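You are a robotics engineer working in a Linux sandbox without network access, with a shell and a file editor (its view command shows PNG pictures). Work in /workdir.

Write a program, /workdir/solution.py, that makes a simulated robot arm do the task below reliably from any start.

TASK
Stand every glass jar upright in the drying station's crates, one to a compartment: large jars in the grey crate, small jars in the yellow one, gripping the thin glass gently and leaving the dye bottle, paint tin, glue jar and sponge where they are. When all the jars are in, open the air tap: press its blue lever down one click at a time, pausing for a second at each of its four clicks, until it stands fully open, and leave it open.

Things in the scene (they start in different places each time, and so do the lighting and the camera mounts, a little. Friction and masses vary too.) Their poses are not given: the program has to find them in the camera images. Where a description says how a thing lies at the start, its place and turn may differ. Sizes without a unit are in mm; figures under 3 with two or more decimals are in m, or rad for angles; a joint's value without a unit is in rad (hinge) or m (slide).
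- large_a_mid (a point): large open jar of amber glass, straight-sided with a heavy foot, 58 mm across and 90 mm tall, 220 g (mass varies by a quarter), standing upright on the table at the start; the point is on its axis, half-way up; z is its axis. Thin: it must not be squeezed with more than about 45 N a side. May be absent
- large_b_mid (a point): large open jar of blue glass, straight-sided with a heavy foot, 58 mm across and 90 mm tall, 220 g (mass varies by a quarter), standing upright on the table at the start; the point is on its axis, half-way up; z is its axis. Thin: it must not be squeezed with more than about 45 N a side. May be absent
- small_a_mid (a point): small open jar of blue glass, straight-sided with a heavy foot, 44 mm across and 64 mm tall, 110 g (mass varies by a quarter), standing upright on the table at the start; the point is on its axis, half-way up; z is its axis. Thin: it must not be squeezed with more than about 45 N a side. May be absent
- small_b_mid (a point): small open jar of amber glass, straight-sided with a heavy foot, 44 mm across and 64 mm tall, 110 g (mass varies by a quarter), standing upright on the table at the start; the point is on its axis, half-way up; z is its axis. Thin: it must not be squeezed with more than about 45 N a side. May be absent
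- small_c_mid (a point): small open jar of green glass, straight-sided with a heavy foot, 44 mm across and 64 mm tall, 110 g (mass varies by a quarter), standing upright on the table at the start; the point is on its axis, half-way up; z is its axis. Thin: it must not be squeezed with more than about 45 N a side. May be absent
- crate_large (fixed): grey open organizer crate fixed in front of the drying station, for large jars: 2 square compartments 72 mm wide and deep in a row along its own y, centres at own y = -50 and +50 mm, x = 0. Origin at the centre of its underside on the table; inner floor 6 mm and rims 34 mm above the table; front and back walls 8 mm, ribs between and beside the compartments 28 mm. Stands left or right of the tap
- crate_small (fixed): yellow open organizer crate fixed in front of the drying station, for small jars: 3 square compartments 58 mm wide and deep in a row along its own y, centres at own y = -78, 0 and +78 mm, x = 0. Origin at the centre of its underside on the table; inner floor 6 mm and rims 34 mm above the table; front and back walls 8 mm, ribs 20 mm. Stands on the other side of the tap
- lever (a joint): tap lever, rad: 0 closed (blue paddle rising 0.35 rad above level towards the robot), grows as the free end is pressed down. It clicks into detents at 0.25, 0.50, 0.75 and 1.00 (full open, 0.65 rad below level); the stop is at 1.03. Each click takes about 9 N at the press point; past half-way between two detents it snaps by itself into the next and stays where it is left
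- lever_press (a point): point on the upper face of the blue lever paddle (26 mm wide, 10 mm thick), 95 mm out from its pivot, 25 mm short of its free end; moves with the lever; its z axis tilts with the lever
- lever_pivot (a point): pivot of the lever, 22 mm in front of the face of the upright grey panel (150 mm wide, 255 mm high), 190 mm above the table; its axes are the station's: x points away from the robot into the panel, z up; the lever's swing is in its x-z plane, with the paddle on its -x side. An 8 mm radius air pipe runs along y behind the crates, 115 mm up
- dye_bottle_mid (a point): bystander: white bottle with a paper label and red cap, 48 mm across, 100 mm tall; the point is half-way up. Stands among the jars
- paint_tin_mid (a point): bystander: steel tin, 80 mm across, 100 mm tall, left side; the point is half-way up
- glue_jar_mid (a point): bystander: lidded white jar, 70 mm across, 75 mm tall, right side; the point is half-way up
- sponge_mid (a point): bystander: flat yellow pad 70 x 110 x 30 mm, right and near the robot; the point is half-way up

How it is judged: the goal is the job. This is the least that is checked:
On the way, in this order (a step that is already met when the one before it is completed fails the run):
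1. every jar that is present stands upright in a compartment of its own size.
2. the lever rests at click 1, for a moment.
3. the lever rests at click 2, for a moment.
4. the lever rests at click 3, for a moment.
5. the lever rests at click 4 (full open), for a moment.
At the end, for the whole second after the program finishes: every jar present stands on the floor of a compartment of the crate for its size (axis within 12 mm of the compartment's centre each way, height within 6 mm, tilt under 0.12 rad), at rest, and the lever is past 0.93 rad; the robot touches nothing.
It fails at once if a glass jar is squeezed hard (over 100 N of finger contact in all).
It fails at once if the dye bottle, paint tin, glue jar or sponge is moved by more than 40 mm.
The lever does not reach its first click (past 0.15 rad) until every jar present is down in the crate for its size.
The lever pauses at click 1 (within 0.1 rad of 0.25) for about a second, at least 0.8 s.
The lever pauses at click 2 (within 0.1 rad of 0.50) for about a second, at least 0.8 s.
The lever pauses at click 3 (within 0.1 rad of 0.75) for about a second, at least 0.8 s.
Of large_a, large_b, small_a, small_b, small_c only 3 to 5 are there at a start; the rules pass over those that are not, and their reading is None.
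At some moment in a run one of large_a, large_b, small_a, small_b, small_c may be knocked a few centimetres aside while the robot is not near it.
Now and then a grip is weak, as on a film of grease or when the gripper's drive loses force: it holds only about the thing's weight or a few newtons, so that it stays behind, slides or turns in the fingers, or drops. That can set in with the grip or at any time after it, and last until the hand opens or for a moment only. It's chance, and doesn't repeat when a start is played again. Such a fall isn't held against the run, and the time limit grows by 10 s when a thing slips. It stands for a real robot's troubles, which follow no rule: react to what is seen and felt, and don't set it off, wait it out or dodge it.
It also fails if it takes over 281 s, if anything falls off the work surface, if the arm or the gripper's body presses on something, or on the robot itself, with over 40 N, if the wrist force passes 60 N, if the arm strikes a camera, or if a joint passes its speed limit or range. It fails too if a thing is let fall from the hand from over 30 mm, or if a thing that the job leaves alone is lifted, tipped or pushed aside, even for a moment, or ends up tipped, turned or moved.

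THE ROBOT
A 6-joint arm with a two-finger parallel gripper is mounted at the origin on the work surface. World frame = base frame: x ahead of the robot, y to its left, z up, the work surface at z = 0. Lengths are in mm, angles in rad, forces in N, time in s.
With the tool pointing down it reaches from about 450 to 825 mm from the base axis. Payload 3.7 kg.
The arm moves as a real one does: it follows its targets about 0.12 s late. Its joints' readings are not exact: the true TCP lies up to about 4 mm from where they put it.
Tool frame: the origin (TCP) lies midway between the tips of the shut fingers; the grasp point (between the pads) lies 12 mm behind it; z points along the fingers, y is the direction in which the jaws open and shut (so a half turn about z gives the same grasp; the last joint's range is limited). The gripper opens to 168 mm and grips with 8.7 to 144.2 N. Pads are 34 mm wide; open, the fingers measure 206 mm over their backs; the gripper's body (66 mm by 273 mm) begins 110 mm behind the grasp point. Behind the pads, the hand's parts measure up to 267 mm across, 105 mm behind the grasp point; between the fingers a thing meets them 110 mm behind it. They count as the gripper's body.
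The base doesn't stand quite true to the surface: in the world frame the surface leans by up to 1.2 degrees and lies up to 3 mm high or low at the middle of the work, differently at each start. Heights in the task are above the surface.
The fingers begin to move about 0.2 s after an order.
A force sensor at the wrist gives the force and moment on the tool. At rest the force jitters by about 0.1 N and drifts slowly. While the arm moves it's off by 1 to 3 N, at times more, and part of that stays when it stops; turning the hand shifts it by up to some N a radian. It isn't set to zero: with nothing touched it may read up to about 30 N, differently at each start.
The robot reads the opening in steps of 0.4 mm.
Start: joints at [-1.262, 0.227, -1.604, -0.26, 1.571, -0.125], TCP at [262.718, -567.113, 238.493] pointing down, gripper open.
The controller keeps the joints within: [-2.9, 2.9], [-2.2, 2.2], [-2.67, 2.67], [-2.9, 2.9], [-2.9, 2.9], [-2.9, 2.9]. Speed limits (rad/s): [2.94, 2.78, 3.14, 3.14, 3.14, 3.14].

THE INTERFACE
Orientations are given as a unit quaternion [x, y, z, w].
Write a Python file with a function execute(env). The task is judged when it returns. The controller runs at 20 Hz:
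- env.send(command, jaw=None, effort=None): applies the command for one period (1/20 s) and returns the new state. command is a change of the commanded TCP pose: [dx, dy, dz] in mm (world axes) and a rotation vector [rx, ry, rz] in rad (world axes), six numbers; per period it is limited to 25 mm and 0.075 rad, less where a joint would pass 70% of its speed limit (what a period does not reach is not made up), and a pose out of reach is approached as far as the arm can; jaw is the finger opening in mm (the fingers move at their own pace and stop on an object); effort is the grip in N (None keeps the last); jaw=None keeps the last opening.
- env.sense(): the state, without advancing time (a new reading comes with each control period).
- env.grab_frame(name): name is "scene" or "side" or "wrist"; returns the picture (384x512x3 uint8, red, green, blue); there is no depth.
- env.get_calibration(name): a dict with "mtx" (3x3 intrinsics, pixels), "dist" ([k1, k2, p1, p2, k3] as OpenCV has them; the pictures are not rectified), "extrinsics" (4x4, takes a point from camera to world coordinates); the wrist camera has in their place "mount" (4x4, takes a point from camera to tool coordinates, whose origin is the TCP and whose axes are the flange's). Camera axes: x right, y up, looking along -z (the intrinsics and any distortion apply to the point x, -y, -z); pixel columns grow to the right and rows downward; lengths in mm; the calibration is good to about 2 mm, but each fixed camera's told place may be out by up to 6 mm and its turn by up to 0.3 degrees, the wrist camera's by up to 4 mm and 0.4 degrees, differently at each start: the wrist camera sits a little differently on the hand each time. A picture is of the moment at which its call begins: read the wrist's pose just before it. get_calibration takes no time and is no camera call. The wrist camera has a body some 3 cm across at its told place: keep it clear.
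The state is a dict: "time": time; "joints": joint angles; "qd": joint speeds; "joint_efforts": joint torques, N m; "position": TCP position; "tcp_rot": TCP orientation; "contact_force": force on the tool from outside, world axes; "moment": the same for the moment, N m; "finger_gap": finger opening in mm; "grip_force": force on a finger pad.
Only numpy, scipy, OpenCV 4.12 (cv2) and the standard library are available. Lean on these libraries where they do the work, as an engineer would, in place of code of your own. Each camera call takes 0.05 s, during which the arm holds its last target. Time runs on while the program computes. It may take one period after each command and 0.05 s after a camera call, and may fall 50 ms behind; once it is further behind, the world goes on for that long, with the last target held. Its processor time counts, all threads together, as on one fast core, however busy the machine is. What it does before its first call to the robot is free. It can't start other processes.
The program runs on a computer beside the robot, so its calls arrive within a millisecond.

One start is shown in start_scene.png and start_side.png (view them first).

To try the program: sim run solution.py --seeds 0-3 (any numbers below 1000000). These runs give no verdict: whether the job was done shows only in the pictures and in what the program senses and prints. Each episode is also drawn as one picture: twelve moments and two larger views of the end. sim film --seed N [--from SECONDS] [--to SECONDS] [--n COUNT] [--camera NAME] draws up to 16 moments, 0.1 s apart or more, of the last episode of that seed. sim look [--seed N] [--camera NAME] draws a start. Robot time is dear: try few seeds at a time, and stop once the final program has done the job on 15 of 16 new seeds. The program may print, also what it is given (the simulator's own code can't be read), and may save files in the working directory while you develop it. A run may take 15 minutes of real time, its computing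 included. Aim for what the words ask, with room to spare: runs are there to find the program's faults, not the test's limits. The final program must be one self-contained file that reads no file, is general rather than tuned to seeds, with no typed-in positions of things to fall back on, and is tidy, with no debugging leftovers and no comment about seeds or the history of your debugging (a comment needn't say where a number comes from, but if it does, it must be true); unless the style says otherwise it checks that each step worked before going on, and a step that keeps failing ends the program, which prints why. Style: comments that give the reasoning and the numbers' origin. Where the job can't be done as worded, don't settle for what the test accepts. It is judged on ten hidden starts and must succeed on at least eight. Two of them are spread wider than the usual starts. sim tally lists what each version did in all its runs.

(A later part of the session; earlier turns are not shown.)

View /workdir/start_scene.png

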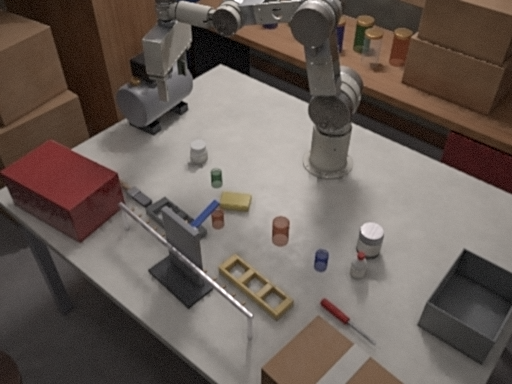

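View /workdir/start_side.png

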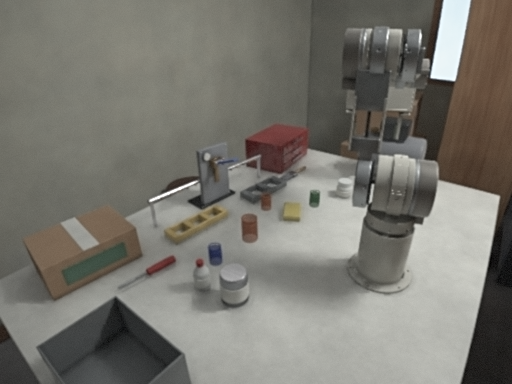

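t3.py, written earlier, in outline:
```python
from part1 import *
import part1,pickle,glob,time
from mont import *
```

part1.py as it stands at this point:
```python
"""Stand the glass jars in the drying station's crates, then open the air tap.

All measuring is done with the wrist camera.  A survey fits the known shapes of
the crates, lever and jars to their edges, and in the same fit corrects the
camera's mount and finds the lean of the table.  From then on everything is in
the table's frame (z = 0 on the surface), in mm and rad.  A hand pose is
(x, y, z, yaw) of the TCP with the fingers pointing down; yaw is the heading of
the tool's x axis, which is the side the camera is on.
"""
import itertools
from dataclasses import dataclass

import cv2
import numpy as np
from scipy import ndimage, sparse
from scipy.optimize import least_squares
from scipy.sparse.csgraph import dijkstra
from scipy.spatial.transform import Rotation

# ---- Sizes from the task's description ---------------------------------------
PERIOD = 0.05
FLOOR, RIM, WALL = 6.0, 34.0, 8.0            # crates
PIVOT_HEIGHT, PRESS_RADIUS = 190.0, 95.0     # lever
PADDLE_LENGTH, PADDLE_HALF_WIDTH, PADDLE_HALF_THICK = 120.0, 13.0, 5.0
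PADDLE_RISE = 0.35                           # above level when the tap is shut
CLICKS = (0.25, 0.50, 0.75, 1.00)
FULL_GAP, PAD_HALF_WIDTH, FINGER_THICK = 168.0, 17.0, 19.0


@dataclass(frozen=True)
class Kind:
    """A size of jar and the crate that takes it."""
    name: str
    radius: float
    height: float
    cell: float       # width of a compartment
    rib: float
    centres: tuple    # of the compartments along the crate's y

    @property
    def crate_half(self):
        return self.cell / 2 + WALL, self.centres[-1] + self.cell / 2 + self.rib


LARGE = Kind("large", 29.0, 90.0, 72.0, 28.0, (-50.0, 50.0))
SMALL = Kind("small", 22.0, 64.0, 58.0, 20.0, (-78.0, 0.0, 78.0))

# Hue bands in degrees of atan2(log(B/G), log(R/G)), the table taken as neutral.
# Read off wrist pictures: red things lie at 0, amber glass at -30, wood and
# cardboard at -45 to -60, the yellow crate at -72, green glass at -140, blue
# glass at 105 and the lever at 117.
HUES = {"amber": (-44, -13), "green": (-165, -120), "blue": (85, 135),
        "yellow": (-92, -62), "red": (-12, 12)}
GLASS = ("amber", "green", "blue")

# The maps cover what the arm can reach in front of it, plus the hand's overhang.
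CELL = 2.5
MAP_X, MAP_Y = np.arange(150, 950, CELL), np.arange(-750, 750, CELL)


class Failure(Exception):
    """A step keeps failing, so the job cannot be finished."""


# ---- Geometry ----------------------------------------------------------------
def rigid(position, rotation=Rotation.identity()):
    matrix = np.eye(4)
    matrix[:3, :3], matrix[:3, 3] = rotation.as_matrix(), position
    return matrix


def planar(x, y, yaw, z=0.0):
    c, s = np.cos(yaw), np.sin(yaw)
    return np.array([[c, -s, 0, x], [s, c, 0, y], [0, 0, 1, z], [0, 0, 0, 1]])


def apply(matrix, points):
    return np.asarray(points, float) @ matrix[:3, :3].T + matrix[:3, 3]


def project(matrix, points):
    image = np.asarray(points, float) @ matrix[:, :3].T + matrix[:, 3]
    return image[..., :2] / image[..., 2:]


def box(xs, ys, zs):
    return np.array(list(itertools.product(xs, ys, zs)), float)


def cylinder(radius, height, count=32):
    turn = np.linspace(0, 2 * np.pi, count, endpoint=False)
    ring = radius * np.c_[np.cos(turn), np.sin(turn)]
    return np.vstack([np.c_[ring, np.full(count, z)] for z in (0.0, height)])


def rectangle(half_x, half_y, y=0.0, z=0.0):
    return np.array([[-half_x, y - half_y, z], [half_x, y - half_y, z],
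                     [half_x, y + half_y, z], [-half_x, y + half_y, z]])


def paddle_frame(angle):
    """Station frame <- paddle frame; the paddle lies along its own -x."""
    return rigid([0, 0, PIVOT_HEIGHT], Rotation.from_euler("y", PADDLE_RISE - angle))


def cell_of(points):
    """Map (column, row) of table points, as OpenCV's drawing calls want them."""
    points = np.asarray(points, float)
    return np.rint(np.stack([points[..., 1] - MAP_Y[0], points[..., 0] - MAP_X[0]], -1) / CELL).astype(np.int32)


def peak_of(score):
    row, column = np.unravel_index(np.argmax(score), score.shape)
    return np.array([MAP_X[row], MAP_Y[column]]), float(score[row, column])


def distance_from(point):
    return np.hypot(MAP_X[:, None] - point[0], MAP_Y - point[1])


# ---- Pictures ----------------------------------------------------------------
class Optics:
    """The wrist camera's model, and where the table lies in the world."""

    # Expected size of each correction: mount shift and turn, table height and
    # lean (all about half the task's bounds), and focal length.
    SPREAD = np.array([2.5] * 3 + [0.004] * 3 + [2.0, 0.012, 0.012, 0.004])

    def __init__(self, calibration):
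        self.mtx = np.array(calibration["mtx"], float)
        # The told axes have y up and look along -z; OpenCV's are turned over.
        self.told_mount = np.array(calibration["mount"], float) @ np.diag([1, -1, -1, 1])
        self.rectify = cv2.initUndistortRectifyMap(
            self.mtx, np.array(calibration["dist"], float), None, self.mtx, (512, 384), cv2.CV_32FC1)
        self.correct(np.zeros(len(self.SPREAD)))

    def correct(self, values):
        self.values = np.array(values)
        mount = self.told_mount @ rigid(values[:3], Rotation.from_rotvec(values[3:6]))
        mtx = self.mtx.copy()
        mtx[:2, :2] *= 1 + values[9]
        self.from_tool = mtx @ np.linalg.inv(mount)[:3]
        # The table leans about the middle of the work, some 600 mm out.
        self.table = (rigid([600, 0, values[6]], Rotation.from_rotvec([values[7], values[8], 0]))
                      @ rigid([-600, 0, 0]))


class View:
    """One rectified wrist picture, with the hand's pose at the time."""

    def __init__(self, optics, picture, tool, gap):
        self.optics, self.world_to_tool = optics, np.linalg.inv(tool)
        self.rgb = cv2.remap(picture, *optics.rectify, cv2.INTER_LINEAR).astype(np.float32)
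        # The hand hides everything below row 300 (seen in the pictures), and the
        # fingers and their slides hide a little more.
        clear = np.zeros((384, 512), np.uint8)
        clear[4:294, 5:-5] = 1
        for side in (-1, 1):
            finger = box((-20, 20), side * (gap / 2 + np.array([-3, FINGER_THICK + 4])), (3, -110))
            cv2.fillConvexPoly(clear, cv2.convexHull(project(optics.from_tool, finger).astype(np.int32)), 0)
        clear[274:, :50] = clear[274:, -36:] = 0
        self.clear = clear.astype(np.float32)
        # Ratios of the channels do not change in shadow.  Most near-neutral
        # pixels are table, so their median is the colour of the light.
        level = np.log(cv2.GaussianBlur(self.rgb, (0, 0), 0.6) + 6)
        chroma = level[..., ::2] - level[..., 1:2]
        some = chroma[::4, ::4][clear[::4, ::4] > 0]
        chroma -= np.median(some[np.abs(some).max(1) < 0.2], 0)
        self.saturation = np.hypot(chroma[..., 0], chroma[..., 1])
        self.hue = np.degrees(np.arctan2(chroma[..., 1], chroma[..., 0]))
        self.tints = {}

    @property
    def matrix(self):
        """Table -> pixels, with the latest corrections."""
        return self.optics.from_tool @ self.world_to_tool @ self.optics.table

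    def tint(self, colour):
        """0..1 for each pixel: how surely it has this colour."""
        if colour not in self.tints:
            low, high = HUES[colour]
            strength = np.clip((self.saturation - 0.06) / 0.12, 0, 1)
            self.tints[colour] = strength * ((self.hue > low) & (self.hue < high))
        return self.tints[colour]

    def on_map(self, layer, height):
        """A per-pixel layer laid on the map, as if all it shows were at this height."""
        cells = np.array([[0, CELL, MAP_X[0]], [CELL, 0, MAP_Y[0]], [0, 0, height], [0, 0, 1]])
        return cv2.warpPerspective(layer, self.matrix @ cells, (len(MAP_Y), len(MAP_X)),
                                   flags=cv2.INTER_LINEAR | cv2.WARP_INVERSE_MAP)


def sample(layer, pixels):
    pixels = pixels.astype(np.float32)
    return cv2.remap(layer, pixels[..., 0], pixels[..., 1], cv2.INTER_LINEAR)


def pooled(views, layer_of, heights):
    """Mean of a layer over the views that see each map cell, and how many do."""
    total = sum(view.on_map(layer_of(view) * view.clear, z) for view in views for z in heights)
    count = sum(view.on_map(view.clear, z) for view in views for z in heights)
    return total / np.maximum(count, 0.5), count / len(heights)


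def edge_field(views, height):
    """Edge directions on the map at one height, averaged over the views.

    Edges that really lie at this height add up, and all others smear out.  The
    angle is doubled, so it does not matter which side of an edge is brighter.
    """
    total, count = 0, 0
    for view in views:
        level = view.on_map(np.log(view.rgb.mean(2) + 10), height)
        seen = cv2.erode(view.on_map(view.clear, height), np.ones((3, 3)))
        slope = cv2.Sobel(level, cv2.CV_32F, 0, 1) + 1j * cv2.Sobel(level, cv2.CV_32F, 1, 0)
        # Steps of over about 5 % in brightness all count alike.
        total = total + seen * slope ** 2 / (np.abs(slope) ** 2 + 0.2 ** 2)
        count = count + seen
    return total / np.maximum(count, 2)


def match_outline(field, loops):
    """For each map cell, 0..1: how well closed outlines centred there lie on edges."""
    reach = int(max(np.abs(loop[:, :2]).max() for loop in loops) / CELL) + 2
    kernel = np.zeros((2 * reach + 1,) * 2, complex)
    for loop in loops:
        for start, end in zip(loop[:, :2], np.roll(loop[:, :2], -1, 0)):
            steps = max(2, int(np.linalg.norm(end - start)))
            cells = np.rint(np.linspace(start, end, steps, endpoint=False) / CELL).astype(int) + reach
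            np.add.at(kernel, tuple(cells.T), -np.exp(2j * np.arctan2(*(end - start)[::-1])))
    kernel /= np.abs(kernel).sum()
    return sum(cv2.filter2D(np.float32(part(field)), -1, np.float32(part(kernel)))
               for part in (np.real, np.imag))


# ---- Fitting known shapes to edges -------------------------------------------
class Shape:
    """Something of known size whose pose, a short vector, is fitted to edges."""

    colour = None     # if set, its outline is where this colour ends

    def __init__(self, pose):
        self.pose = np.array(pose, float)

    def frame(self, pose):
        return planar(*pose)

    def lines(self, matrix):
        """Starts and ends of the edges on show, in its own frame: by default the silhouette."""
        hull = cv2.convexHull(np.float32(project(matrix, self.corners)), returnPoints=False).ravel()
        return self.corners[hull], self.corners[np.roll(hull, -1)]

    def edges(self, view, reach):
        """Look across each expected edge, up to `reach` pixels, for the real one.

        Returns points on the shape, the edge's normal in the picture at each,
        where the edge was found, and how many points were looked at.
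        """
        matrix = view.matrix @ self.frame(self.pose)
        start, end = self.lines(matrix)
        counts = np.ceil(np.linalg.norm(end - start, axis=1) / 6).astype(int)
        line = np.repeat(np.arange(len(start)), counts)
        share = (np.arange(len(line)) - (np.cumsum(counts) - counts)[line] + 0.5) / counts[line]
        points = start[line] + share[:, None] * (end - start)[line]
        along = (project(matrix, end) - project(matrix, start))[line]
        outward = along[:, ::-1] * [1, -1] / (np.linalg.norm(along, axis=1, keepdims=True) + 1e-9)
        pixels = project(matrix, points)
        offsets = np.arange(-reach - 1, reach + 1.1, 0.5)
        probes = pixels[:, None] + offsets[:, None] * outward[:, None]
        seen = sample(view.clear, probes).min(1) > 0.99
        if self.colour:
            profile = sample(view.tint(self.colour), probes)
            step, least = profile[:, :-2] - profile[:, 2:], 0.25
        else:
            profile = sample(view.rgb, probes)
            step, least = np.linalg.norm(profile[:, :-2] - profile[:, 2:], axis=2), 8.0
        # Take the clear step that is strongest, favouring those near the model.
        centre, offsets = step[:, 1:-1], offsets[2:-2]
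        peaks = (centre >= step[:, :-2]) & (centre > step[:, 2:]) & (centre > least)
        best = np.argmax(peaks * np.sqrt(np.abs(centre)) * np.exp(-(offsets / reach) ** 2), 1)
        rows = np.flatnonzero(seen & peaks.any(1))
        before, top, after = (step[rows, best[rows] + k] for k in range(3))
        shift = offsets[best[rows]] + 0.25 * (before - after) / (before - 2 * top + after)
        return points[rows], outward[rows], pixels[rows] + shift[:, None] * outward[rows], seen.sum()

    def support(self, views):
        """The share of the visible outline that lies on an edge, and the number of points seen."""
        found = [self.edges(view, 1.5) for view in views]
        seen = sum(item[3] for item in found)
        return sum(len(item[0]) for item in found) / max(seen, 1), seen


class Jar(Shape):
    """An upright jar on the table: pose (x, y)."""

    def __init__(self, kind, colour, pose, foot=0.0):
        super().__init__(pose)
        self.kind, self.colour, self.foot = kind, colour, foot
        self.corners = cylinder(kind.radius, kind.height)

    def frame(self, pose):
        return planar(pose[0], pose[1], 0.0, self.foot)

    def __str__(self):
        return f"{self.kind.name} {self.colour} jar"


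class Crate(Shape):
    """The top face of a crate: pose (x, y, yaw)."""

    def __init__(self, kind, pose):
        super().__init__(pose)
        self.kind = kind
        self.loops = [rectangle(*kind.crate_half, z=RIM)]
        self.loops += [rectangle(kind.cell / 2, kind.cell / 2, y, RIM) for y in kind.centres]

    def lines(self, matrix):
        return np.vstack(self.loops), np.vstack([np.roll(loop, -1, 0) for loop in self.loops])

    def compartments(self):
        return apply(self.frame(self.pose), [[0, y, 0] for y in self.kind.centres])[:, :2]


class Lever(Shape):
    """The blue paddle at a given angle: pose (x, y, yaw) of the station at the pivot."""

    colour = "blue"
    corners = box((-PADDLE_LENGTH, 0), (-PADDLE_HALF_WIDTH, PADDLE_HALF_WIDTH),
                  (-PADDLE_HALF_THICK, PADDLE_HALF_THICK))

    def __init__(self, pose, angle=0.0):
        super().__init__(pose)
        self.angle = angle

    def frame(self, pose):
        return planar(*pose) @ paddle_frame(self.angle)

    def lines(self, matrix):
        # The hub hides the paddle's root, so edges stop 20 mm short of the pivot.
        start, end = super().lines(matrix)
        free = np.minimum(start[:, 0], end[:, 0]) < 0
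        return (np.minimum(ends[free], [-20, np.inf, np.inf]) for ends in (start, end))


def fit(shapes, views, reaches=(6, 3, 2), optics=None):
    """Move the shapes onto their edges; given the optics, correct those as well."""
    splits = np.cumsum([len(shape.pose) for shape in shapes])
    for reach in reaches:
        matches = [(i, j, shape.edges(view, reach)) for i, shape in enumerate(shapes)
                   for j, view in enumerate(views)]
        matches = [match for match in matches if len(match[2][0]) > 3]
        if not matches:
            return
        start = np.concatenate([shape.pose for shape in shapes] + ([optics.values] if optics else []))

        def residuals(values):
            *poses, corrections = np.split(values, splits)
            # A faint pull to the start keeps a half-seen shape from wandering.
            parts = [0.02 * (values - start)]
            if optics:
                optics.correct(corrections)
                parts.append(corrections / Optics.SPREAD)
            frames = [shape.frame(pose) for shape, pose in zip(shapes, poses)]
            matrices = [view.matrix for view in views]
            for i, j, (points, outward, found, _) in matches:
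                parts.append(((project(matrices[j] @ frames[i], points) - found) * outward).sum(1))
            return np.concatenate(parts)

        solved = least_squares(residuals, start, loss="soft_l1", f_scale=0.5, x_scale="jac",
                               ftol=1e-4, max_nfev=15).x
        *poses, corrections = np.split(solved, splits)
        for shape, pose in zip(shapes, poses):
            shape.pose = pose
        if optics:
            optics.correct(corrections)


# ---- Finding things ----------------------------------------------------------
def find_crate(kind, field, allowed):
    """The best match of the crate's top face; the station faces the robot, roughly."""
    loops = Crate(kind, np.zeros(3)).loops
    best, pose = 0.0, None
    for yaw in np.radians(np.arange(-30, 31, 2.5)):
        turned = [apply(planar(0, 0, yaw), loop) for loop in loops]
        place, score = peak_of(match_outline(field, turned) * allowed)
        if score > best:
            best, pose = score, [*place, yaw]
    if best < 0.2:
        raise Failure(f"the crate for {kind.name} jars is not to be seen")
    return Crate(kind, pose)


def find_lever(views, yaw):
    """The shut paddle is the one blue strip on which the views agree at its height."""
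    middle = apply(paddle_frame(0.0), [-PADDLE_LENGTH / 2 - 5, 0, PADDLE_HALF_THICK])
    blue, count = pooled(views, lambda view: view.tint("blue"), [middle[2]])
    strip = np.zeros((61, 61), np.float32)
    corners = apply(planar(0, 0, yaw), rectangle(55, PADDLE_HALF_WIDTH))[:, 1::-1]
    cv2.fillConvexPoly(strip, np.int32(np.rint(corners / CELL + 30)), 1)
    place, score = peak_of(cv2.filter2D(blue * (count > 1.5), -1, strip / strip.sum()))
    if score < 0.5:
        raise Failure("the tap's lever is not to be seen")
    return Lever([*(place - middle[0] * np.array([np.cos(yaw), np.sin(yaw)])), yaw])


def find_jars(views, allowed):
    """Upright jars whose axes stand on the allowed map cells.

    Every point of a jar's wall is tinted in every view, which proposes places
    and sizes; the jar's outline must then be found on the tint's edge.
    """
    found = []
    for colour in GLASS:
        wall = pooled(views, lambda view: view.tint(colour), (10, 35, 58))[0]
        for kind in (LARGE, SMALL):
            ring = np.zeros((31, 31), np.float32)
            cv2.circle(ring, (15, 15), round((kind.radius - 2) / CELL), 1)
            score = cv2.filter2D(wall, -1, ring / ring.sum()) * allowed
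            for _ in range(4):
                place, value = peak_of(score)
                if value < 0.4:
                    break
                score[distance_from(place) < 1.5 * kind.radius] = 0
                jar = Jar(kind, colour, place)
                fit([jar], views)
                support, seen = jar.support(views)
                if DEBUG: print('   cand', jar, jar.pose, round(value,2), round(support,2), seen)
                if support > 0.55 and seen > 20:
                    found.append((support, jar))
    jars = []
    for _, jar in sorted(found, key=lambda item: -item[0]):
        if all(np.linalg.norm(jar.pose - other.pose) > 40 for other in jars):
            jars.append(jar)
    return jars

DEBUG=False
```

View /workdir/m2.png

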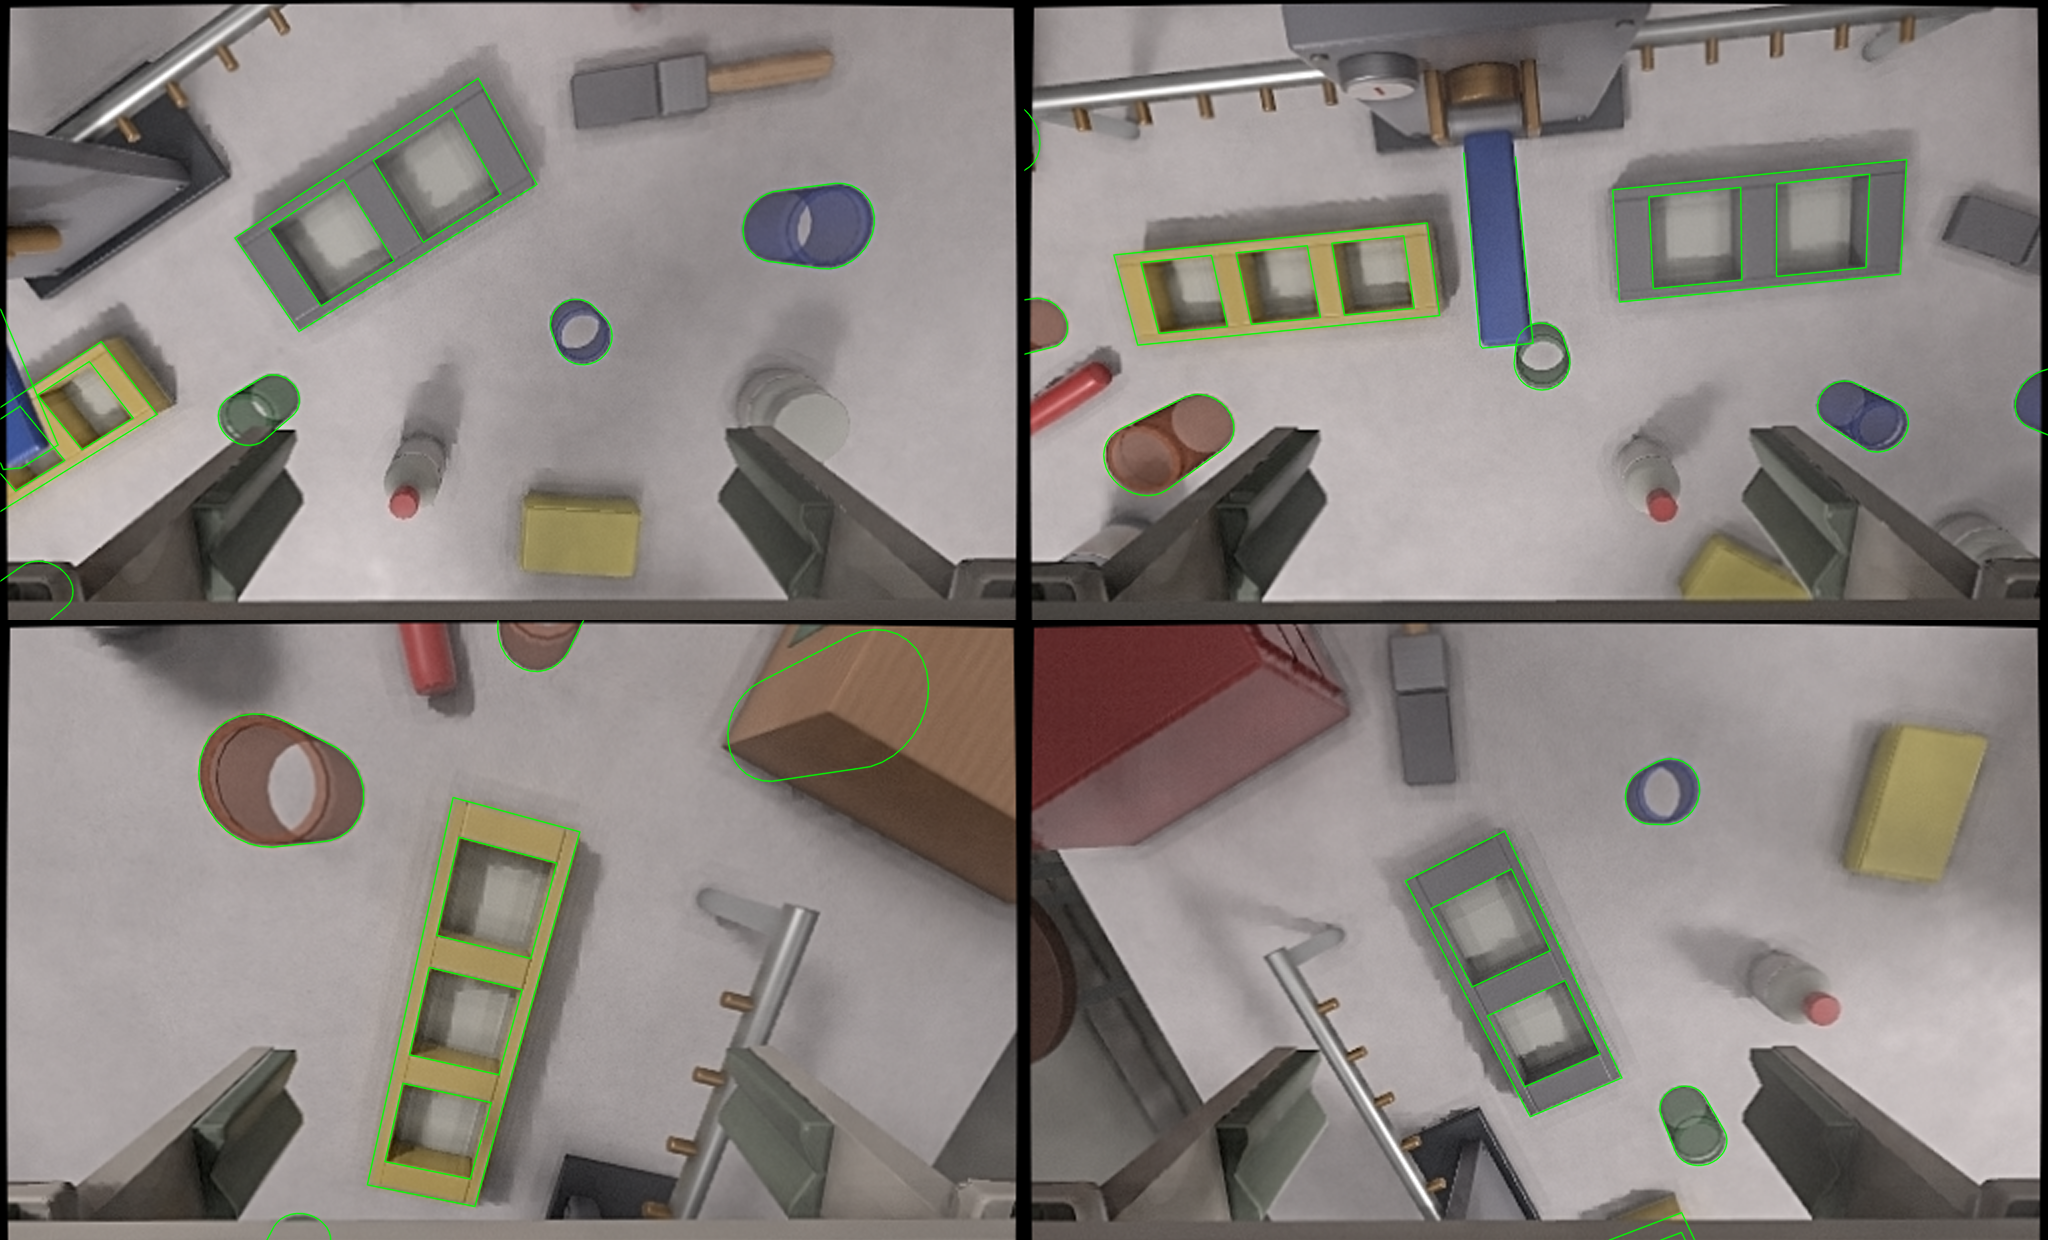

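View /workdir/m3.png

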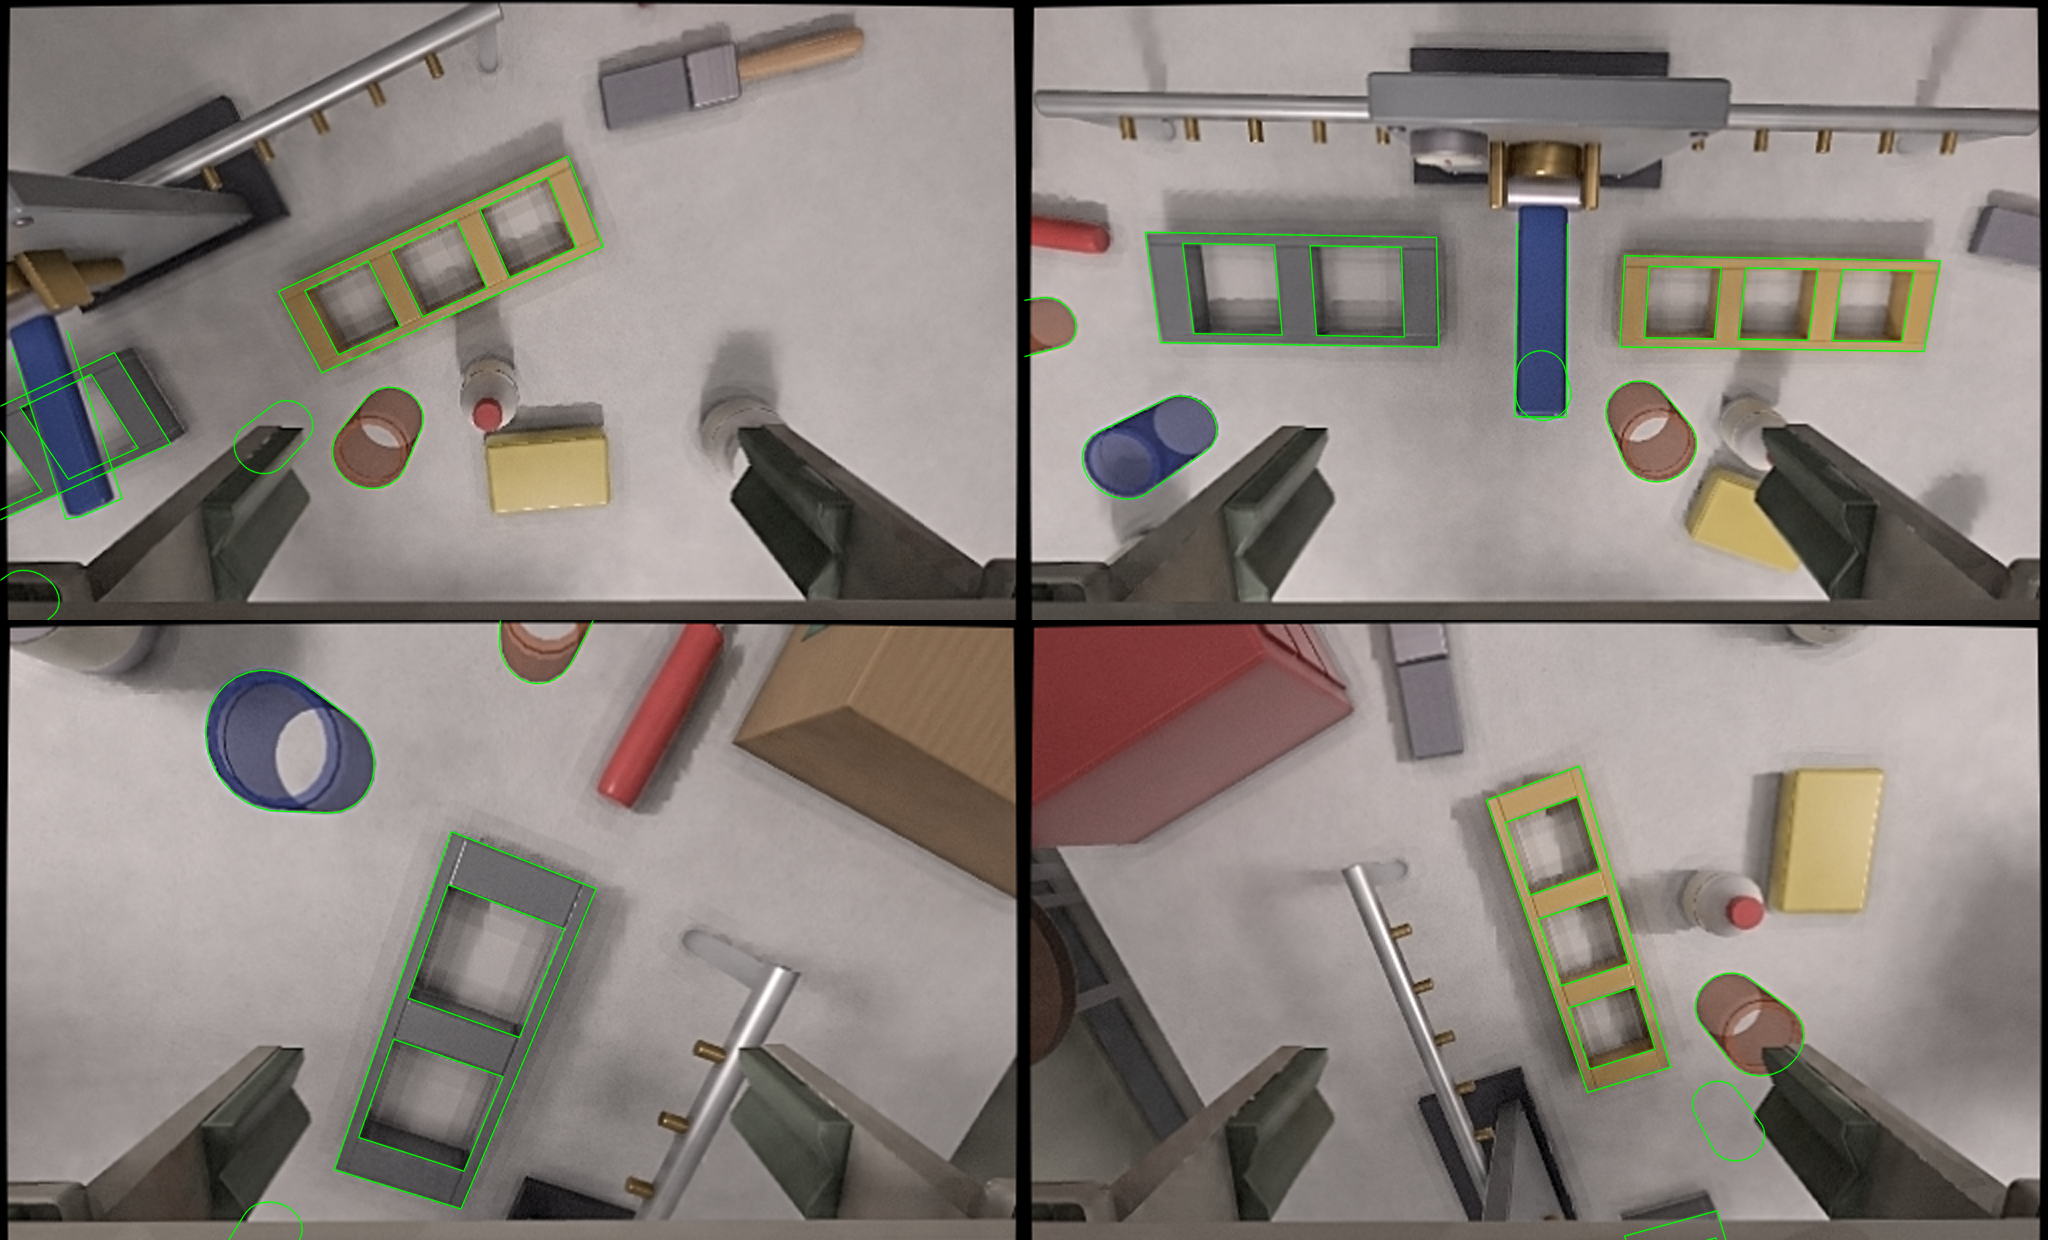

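```bash
cd /workdir; cat > t4.py <<'E'
from t3 import *
part1.DEBUG=False
for k,f in enumerate(sorted(glob.glob('data/s*.pkl'))):
    cal,fr=pickle.load(open(f,'rb'));o=Optics(cal['wrist']);t=time.time()
    V=[View(o,im,rigid(s['position'],Rotation.from_quat(s['tcp_rot'])),s['finger_gap']) for n,s,im in fr if n=='wrist']
    A=V[:5]
    F=edge_field(A,RIM)
    cs=find_crate(SMALL,F,1); cl=find_crate(LARGE,F,distance_from(cs.pose)>200)
    lv=find_lever(A,cs.pose[2])
    fit([cs,cl],V,(8,5,3,2),o);print(f,'crates',o.values)
    J=[j for j in find_jars(A,1) if j.support(V)[0]>.9]
    fit([lv],V)
    S=[cs,cl,lv]+J
    for use in ('cj','cjl'):
     for it in range(2):
      M=[(i,j,s.edges(v,2)) for i,s in enumerate(S) for j,v in enumerate(V)];M=[m for m in M if len(m[2][0])>3 and (m[0]!=2 or 'l' in use)]
      sp=np.cumsum([len(s.pose) for s in S]+[10])
      def res(x,parts=False):
        *P,c,e=np.split(x,sp);o.correct(c);out=[c/Optics.SPREAD*.3,e*.01,(P[2]-lv.pose)*.01]
        for i,j,(p,n,fd,_) in M:
            Fm=S[i].frame(P[i])
            if i==2: Fm=rigid([0,0,e[4]])@Fm
            uv=project(V[j].matrix@Fm,p)
            d=(uv-o.mtx[:2,2])/298; uv=uv+298*d*(d*d).sum(1,keepdims=True)*e[3]
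            out.append(((uv-fd)*n).sum(1)+(e[0] if i<2 else e[1] if i>2 else e[2])*(1 if i>=2 else np.where((np.abs(p[:,0])>S[i].kind.cell/2+1)|(np.abs(p[:,1])>S[i].kind.crate_half[1]-1),1,-1)))
        return np.concatenate(out)
      r=least_squares(res,np.concatenate([s.pose for s in S]+[o.values,np.zeros(5)]),loss='soft_l1',f_scale=.3,x_scale='jac')
      *P,c,e=np.split(r.x,sp);o.correct(c)
      for s,p in zip(S,P): s.pose=p
     print(use,c,'bias crate,jar,lever,k1,lz',e,np.median(np.abs(r.fun)))
E
OMP_NUM_THREADS=1 python3 t4.py
```

```text
data/s2050.pkl crates [  1.868  -0.882 -13.238   0.004  -0.003   0.002  -1.034  -0.002   0.006   0.028]
cj [  1.867  -1.382 -11.019   0.003  -0.003   0.002  -2.403  -0.002   0.02    0.024] bias crate,jar,lever,k1,lz [ 0.096 -0.377  0.     0.002 -0.   ] 0.2576497917953862
cjl [ 1.711 -1.507 -9.943  0.003 -0.003  0.002 -3.009 -0.002  0.019  0.023] bias crate,jar,lever,k1,lz [ 0.096 -0.377  0.     0.002  0.772] 0.26231238988881855
data/s3907.pkl crates [  2.79   -0.72  -14.086   0.005   0.001   0.009  -0.908  -0.003   0.023   0.026]
cj [ 2.657 -1.069 -4.666  0.004  0.001  0.008 -0.768 -0.002  0.031  0.004] bias crate,jar,lever,k1,lz [ 0.073 -0.368  0.     0.004  0.   ] 0.2751493878346984
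cjl [ 2.754 -1.15  -4.894  0.004  0.001  0.008 -0.844 -0.002  0.031  0.005] bias crate,jar,lever,k1,lz [ 0.071 -0.367 -0.609  0.004  0.044] 0.28240907455670283
data/s5870.pkl crates [-1.079 -0.955 -5.51   0.005  0.001  0.008 -1.119  0.005  0.007  0.02 ]
cj [-1.063 -0.894 -1.501  0.004  0.001  0.008 -0.62   0.006  0.026  0.009] bias crate,jar,lever,k1,lz [ 0.124 -0.186  0.     0.003  0.   ] 0.2719940321923144
cjl [-1.177 -0.985 -1.558  0.004  0.001  0.008 -0.841  0.006  0.026  0.01 ] bias crate,jar,lever,k1,lz [ 0.123 -0.184 -0.572  0.002 -0.022] 0.27412088175590943
data/s8616.pkl crates [ 2.333 -1.379 -1.622  0.005 -0.007  0.003 -0.888  0.013 -0.01   0.003]
cj [-0.269 -3.227 -5.163  0.001 -0.002  0.003 -0.955  0.014  0.006  0.007] bias crate,jar,lever,k1,lz [ 0.036 -0.287  0.     0.004 -0.   ] 0.27631712739664205
cjl [-0.276 -3.608 -4.98   0.001 -0.002  0.003 -1.599  0.014  0.007  0.008] bias crate,jar,lever,k1,lz [ 0.041 -0.283 -0.661  0.004  0.093] 0.2779018255224262
```

```bash
cd /workdir; python3 - <<'E'
s=open('part1.py').read()
s=s.replace('''    # lean (all about half the task's bounds), and focal length.
    SPREAD = np.array([2.5] * 3 + [0.004] * 3 + [2.0, 0.012, 0.012, 0.004])''','''    # lean, all about half the task's bounds.
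    SPREAD = np.array([2.5] * 3 + [0.004] * 3 + [2.0, 0.012, 0.012])''')
s=s.replace('''        mtx = self.mtx.copy()
        mtx[:2, :2] *= 1 + values[9]
        self.from_tool = mtx @''','''        self.from_tool = self.mtx @''')
s=s.replace('''        shift = offsets[best[rows]] + 0.25 * (before - after) / (before - 2 * top + after)
''','''        shift = offsets[best[rows]] + 0.25 * (before - after) / (before - 2 * top + after)
        if self.colour:
            shift += 0.35     # a tint was measured to end this far inside the true outline
''')
open('part1.py','w').write(s)
E
cat > t5.py <<'E'
from t3 import *
part1.DEBUG=False
O=[]
for k,f in enumerate(sorted(glob.glob('data/s*.pkl'))):
    cal,fr=pickle.load(open(f,'rb'));o=Optics(cal['wrist']);t=time.time()
    V=[View(o,im,rigid(s['position'],Rotation.from_quat(s['tcp_rot'])),s['finger_gap']) for n,s,im in fr if n=='wrist']
    A=V[:5]
    F=edge_field(A,RIM)
    cs=find_crate(SMALL,F,1); cl=find_crate(LARGE,F,distance_from(cs.pose)>200)
    lv=find_lever(A,cs.pose[2])
    fit([cs,cl,lv],V,(8,5,3,2),o);print(f,'crates',o.values)
    J=[j for j in find_jars(A,1) if j.support(V)[0]>.8]
    fit([cs,cl,lv]+J,V,(3,2,2),o);print(o.values)
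    al=np.ones(F.shape,bool)
    for j in J: al&=distance_from(j.pose)>50
    for z,rs in((100,range(34,44,2)),(75,range(26,38,2))):
        F=edge_field(A,z)
        for r in rs:
            sc=match_outline(F,[cylinder(r,0)[:32]])*al;p,v=peak_of(sc);sc[distance_from(p)<50]=0
            print(z,r,p,round(v,2),peak_of(sc))
    red,c=pooled(V,lambda v:v.tint('red'),[96]);
    ring=np.zeros((21,21),np.float32);cv2.circle(ring,(10,10),9,1,2);d=np.zeros_like(ring);cv2.circle(d,(10,10),3,1,-1)
    sc=cv2.filter2D(red*(c>1.5),-1,d/d.sum()-2*ring/ring.sum());p,v=peak_of(sc);sc[distance_from(p)<50]=0;print('cap',p,v,peak_of(sc))
    v=V[8];T=planar(*lv.pose)
    M=v.matrix@T@np.array([[0,-.5,0,100],[-.5,0,0,350],[0,0,115,0],[0,0,0,1]]).T.T@np.eye(4)
    M=v.matrix@T@np.array([[0,-.5,100],[-.5,0,350],[0,0,115],[0,0,1]])
    a=cv2.warpPerspective(v.rgb,M,(1400,400),flags=17).astype(np.uint8)
    for x in range(0,400,40): cv2.line(a,(0,x),(1400,x),(0,255,0));cv2.putText(a,str(100-x//2),(0,x),0,.4,(255,255,0))
    for x in range(0,1400,100): cv2.line(a,(x,0),(x,400),(0,255,0))
    O.append(a)
mont(O[:2],1)
E
OMP_NUM_THREADS=1 python3 t5.py
```

View /workdir/m.png

```text
data/s2050.pkl crates [ 1.327 -0.815 -0.713  0.004 -0.002  0.002 -0.321 -0.002  0.01 ]
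[ 1.284 -0.819 -0.88   0.003 -0.002  0.002 -0.301 -0.003  0.02 ]
100 34 [290. 380.] 0.42 (array([ 580., -115.]), 0.29818230867385864)
100 36 [290. 380.] 0.41 (array([ 577.5, -117.5]), 0.29787692427635193)
100 38 [292.5 380. ] 0.33 (array([567.5, 207.5]), 0.30819931626319885)
100 40 [ 672.5 -137.5] 0.3 (array([292.5, 382.5]), 0.28822261095046997)
100 42 [575.  167.5] 0.31 (array([ 675. , -142.5]), 0.28955939412117004)
75 26 [ 335.  -432.5] 0.4 (array([ 462.5, -325. ]), 0.35370808839797974)
75 28 [ 332.5 -432.5] 0.52 (array([ 575. , -127.5]), 0.2970741093158722)
75 30 [ 332.5 -430. ] 0.46 (array([567.5, 240. ]), 0.2919352054595947)
75 32 [ 330. -430.] 0.37 (array([ 592.5, -427.5]), 0.3006024658679962)
75 34 [ 327.5 -430. ] 0.32 (array([ 595. , -427.5]), 0.2967589199542999)
75 36 [282.5 372.5] 0.42 (array([557.5, 290. ]), 0.33098524808883667)
cap [400.  107.5] 0.9118030667304993 (array([ 805., -500.]), 0.369047611951828)
data/s3907.pkl crates [ 2.7   -1.034 -1.898  0.004  0.001  0.009 -0.575 -0.003  0.025]
[ 2.537 -0.935 -1.765  0.004  0.001  0.008 -0.553 -0.002  0.03 ]
100 34 [317.5 385. ] 0.43 (array([702.5,  92.5]), 0.3492388129234314)
100 36 [317.5 385. ] 0.46 (array([ 617.5, -175. ]), 0.3079037368297577)
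100 38 [317.5 390. ] 0.38 (array([ 620., -175.]), 0.3306724429130554)
100 40 [ 617.5 -180. ] 0.35 (array([ 612.5, -130. ]), 0.30850061774253845)
100 42 [ 615. -135.] 0.35 (array([ 705. , -152.5]), 0.31101977825164795)
75 26 [ 325. -420.] 0.35 (array([ 620., -110.]), 0.2967963218688965)
75 28 [ 322.5 -417.5] 0.39 (array([577.5, 230. ]), 0.3344224989414215)
75 30 [ 322.5 -417.5] 0.41 (array([580. , 232.5]), 0.3353426456451416)
75 32 [585. 165.] 0.36 (array([577.5, 237.5]), 0.3238260746002197)
75 34 [585. 170.] 0.31 (array([582.5, 225. ]), 0.29791152477264404)
75 36 [312.5 380. ] 0.35 (array([585. , 157.5]), 0.3219570815563202)
cap [ 412.5 -102.5] 0.9948956370353699 (array([470. , 427.5]), 0.4330666661262512)
data/s5870.pkl crates [-0.924 -0.732  2.314  0.005  0.001  0.008  0.87   0.005  0.003]
[-1.16  -1.061  1.663  0.003  0.001  0.008  1.07   0.006  0.024]
100 34 [310. 360.] 0.39 (array([672.5, 117.5]), 0.3287900388240814)
100 36 [312.5 357.5] 0.38 (array([667.5, 165. ]), 0.3113144636154175)
100 38 [662.5 167.5] 0.32 (array([ 655. , -172.5]), 0.2951582074165344)
100 40 [670.  172.5] 0.34 (array([ 657.5, -170. ]), 0.2938997447490692)
100 42 [667.5 170. ] 0.29 (array([572.5, 185. ]), 0.2838303744792938)
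75 26 [587.5 215. ] 0.27 (array([672.5,  47.5]), 0.262172132730484)
75 28 [585.  217.5] 0.33 (array([ 592.5, -410. ]), 0.29382699728012085)
75 30 [ 562.5 -222.5] 0.33 (array([582.5, 217.5]), 0.3246656060218811)
75 32 [ 565.  -227.5] 0.32 (array([ 590., -410.]), 0.3168978989124298)
75 34 [ 565.  -227.5] 0.33 (array([672.5, 157.5]), 0.3095722198486328)
75 36 [305.  352.5] 0.39 (array([575., 265.]), 0.34357762336730957)
cap [ 452.5 -187.5] 0.9782701730728149 (array([ 802.5, -500. ]), 0.3809523582458496)
data/s8616.pkl crates [ 0.99  -1.829 -0.752  0.005 -0.004  0.003 -0.256  0.013 -0.011]
[-0.294 -2.794 -1.229  0.003 -0.002  0.003 -0.36   0.014  0.003]
100 34 [317.5 410. ] 0.46 (array([545.,  70.]), 0.2759453058242798)
100 36 [315. 410.] 0.54 (array([ 530., -160.]), 0.28440964221954346)
100 38 [317.5 410. ] 0.46 (array([ 527.5, -160. ]), 0.31251007318496704)
100 40 [317.5 412.5] 0.43 (array([ 532.5, -162.5]), 0.3295701742172241)
100 42 [320.  402.5] 0.4 (array([ 530. , -167.5]), 0.3211252987384796)
75 26 [ 325. -435.] 0.4 (array([315., 425.]), 0.32779306173324585)
75 28 [ 320.  -432.5] 0.5 (array([315. , 422.5]), 0.3430471420288086)
75 30 [ 320. -430.] 0.54 (array([317.5, 420. ]), 0.3492310345172882)
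75 32 [ 317.5 -430. ] 0.39 (array([322.5, 415. ]), 0.34654754400253296)
75 34 [547.5  92.5] 0.37 (array([312.5, 415. ]), 0.3368986248970032)
75 36 [317.5 415. ] 0.37 (array([545.,  90.]), 0.3631680905818939)
cap [ 357.5 -340. ] 0.5621283054351807 (array([ 810., -505.]), 0.35837435722351074)
```

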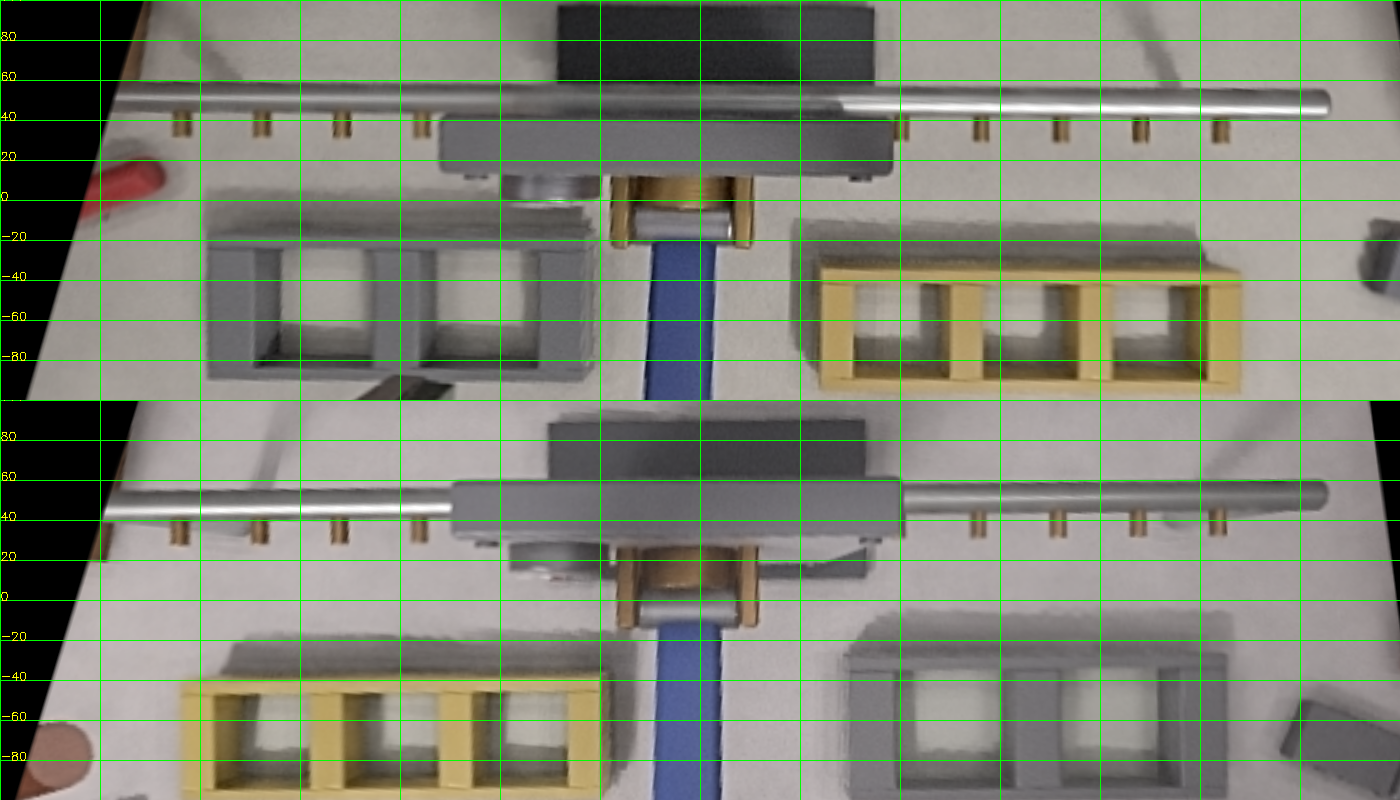

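```bash
cd /workdir; cat > t6.py <<'E'
from t3 import *
part1.DEBUG=False
class J2(Jar):
    def frame(s,p): return planar(p[0],p[1],0,p[2])@np.diag([p[4]/s.kind.radius]*2+[(p[3]-p[2])/s.kind.height,1])
def ef(views,height,th):
    total, count = 0, 0
    for view in views:
        level = view.on_map(np.log(view.rgb.mean(2) + 10), height)
        seen = cv2.erode(view.on_map(view.clear, height), np.ones((3, 3)))
        slope = cv2.Sobel(level, cv2.CV_32F, 0, 1) + 1j * cv2.Sobel(level, cv2.CV_32F, 1, 0)
        total = total + seen * slope ** 2 / (np.abs(slope) ** 2 + th ** 2)
        count = count + seen
    return total / np.maximum(count, 2)
for k,f in enumerate(sorted(glob.glob('data/s*.pkl'))):
    cal,fr=pickle.load(open(f,'rb'));o=Optics(cal['wrist']);t=time.time()
    V=[View(o,im,rigid(s['position'],Rotation.from_quat(s['tcp_rot'])),s['finger_gap']) for n,s,im in fr if n=='wrist']
    A=V[:5]
    F=edge_field(A,RIM)
    cs=find_crate(SMALL,F,1); cl=find_crate(LARGE,F,distance_from(cs.pose)>200)
    lv=find_lever(A,cs.pose[2])
    fit([cs,cl,lv],V,(8,5,3,2),o);print(f,'crates',o.values)
    J=[j for j in find_jars(A,1) if j.support(V)[0]>.8 and j.pose[0]<650]
    al=np.ones(F.shape,bool)&(MAP_X[:,None]<lv.pose[0]-150)
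    for j in J:
        q=J2(j.kind,j.colour,[*j.pose,0,j.kind.height,j.kind.radius]);fit([q],V,(3,2,2));print(j,q.pose,q.pose[3]-q.pose[2])
        al&=distance_from(j.pose)>50
    for th in (.2,.1,.05):
      for z,r,sg in((100,35,1),(75,29,-1)):
            F=ef(A,z,th)
            sc=match_outline(F,[cylinder(r,0)[:32]])*al*(MAP_Y*sg>0);p,v=peak_of(sc);sc[distance_from(p)<50]=0
            print(th,z,r,p,round(v,2),peak_of(sc))
E
OMP_NUM_THREADS=1 python3 t6.py
```

```text
data/s2050.pkl crates [ 1.327 -0.815 -0.713  0.004 -0.002  0.002 -0.321 -0.002  0.01 ]
large amber jar [378.001 307.103   2.906  91.032  29.221] 88.12618890089799
small green jar [ 472.177 -120.609    3.346   64.285   21.905] 60.939283899548236
large blue jar [ 353.501 -280.371    2.95    92.237   29.089] 89.28726742932587
small blue jar [408.183 423.509   2.744  65.064  22.391] 62.31970653331477
0.2 100 35 [290. 380.] 0.43 (array([350. , 467.5]), 0.21382005512714386)
0.2 75 29 [ 332.5 -432.5] 0.55 (array([ 465. , -327.5]), 0.27952247858047485)
0.1 100 35 [290. 380.] 0.44 (array([350. , 467.5]), 0.3057002127170563)
0.1 75 29 [ 332.5 -432.5] 0.62 (array([ 460., -320.]), 0.2953566312789917)
0.05 100 35 [290. 380.] 0.44 (array([350. , 467.5]), 0.3579961657524109)
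0.05 75 29 [ 332.5 -432.5] 0.66 (array([ 460., -320.]), 0.3253682851791382)
data/s3907.pkl crates [ 2.7   -1.034 -1.898  0.004  0.001  0.009 -0.575 -0.003  0.025]
large amber jar [451.345 303.944   1.566  91.05   28.93 ] 89.48378549764425
small amber jar [546.256 431.034   1.765  64.937  21.74 ] 63.172072099249284
large blue jar [ 467.753 -470.392    0.702   89.167   29.159] 88.46499713652214
small blue jar [ 465.381 -283.039    1.763   63.54    22.046] 61.7768082127854
small green jar [520.832  -8.726   2.641  63.74   21.56 ] 61.09887731644754
0.2 100 35 [317.5 385. ] 0.47 (array([470., 500.]), 0.20773270726203918)
0.2 75 29 [ 322.5 -417.5] 0.42 (array([ 292.5, -237.5]), 0.2246110737323761)
0.1 100 35 [317.5 385. ] 0.48 (array([470., 500.]), 0.23516301810741425)
0.1 75 29 [ 322.5 -417.5] 0.5 (array([ 297.5, -225. ]), 0.31837907433509827)
0.05 100 35 [317.5 385. ] 0.48 (array([470., 500.]), 0.261199951171875)
0.05 75 29 [ 322.5 -417.5] 0.54 (array([ 297.5, -225. ]), 0.388202428817749)
data/s5870.pkl crates [-0.924 -0.732  2.314  0.005  0.001  0.008  0.87   0.005  0.003]
large amber jar [460.547 -92.571   5.411  91.745  29.368] 86.33336748839666
small amber jar [546.946 421.679   2.282  63.599  22.343] 61.317183377843946
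large blue jar [451.653 320.077   5.467  91.852  29.244] 86.3850095968493
0.2 100 35 [312.5 360. ] 0.35 (array([260., 660.]), 0.16953185200691223)
0.2 75 29 [ 310.  -372.5] 0.24 (array([ 480. , -167.5]), 0.2094525396823883)
0.1 100 35 [312.5 360. ] 0.38 (array([332.5, 660. ]), 0.19441144168376923)
0.1 75 29 [ 310.  -372.5] 0.27 (array([ 362.5, -242.5]), 0.2621934413909912)
0.05 100 35 [312.5 360. ] 0.4 (array([332.5, 660. ]), 0.22774863243103027)
0.05 75 29 [ 362.5 -242.5] 0.31 (array([ 310. , -372.5]), 0.301389217376709)
data/s8616.pkl crates [ 0.99  -1.829 -0.752  0.005 -0.004  0.003 -0.256  0.013 -0.011]
small amber jar [ 439.198 -412.905    1.213   64.156   22.342] 62.9430097215615
small green jar [371.425 321.153   5.915  67.143  21.917] 61.228641812957825
large blue jar [424.159 150.438   4.159  91.16   29.287] 87.00131396989705
small blue jar [538.554 -24.293   2.287  65.896  22.128] 63.60894122586469
0.2 100 35 [315.  407.5] 0.48 (array([402.5, 590. ]), 0.24507978558540344)
0.2 75 29 [ 320.  -432.5] 0.56 (array([ 362.5, -395. ]), 0.23346064984798431)
0.1 100 35 [315.  407.5] 0.5 (array([402.5, 590. ]), 0.25225839018821716)
0.1 75 29 [ 320.  -432.5] 0.65 (array([ 387.5, -265. ]), 0.26086682081222534)
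0.05 100 35 [315.  407.5] 0.5 (array([402.5, 590. ]), 0.24729576706886292)
0.05 75 29 [ 320.  -432.5] 0.69 (array([ 330. , -487.5]), 0.3091682195663452)
```

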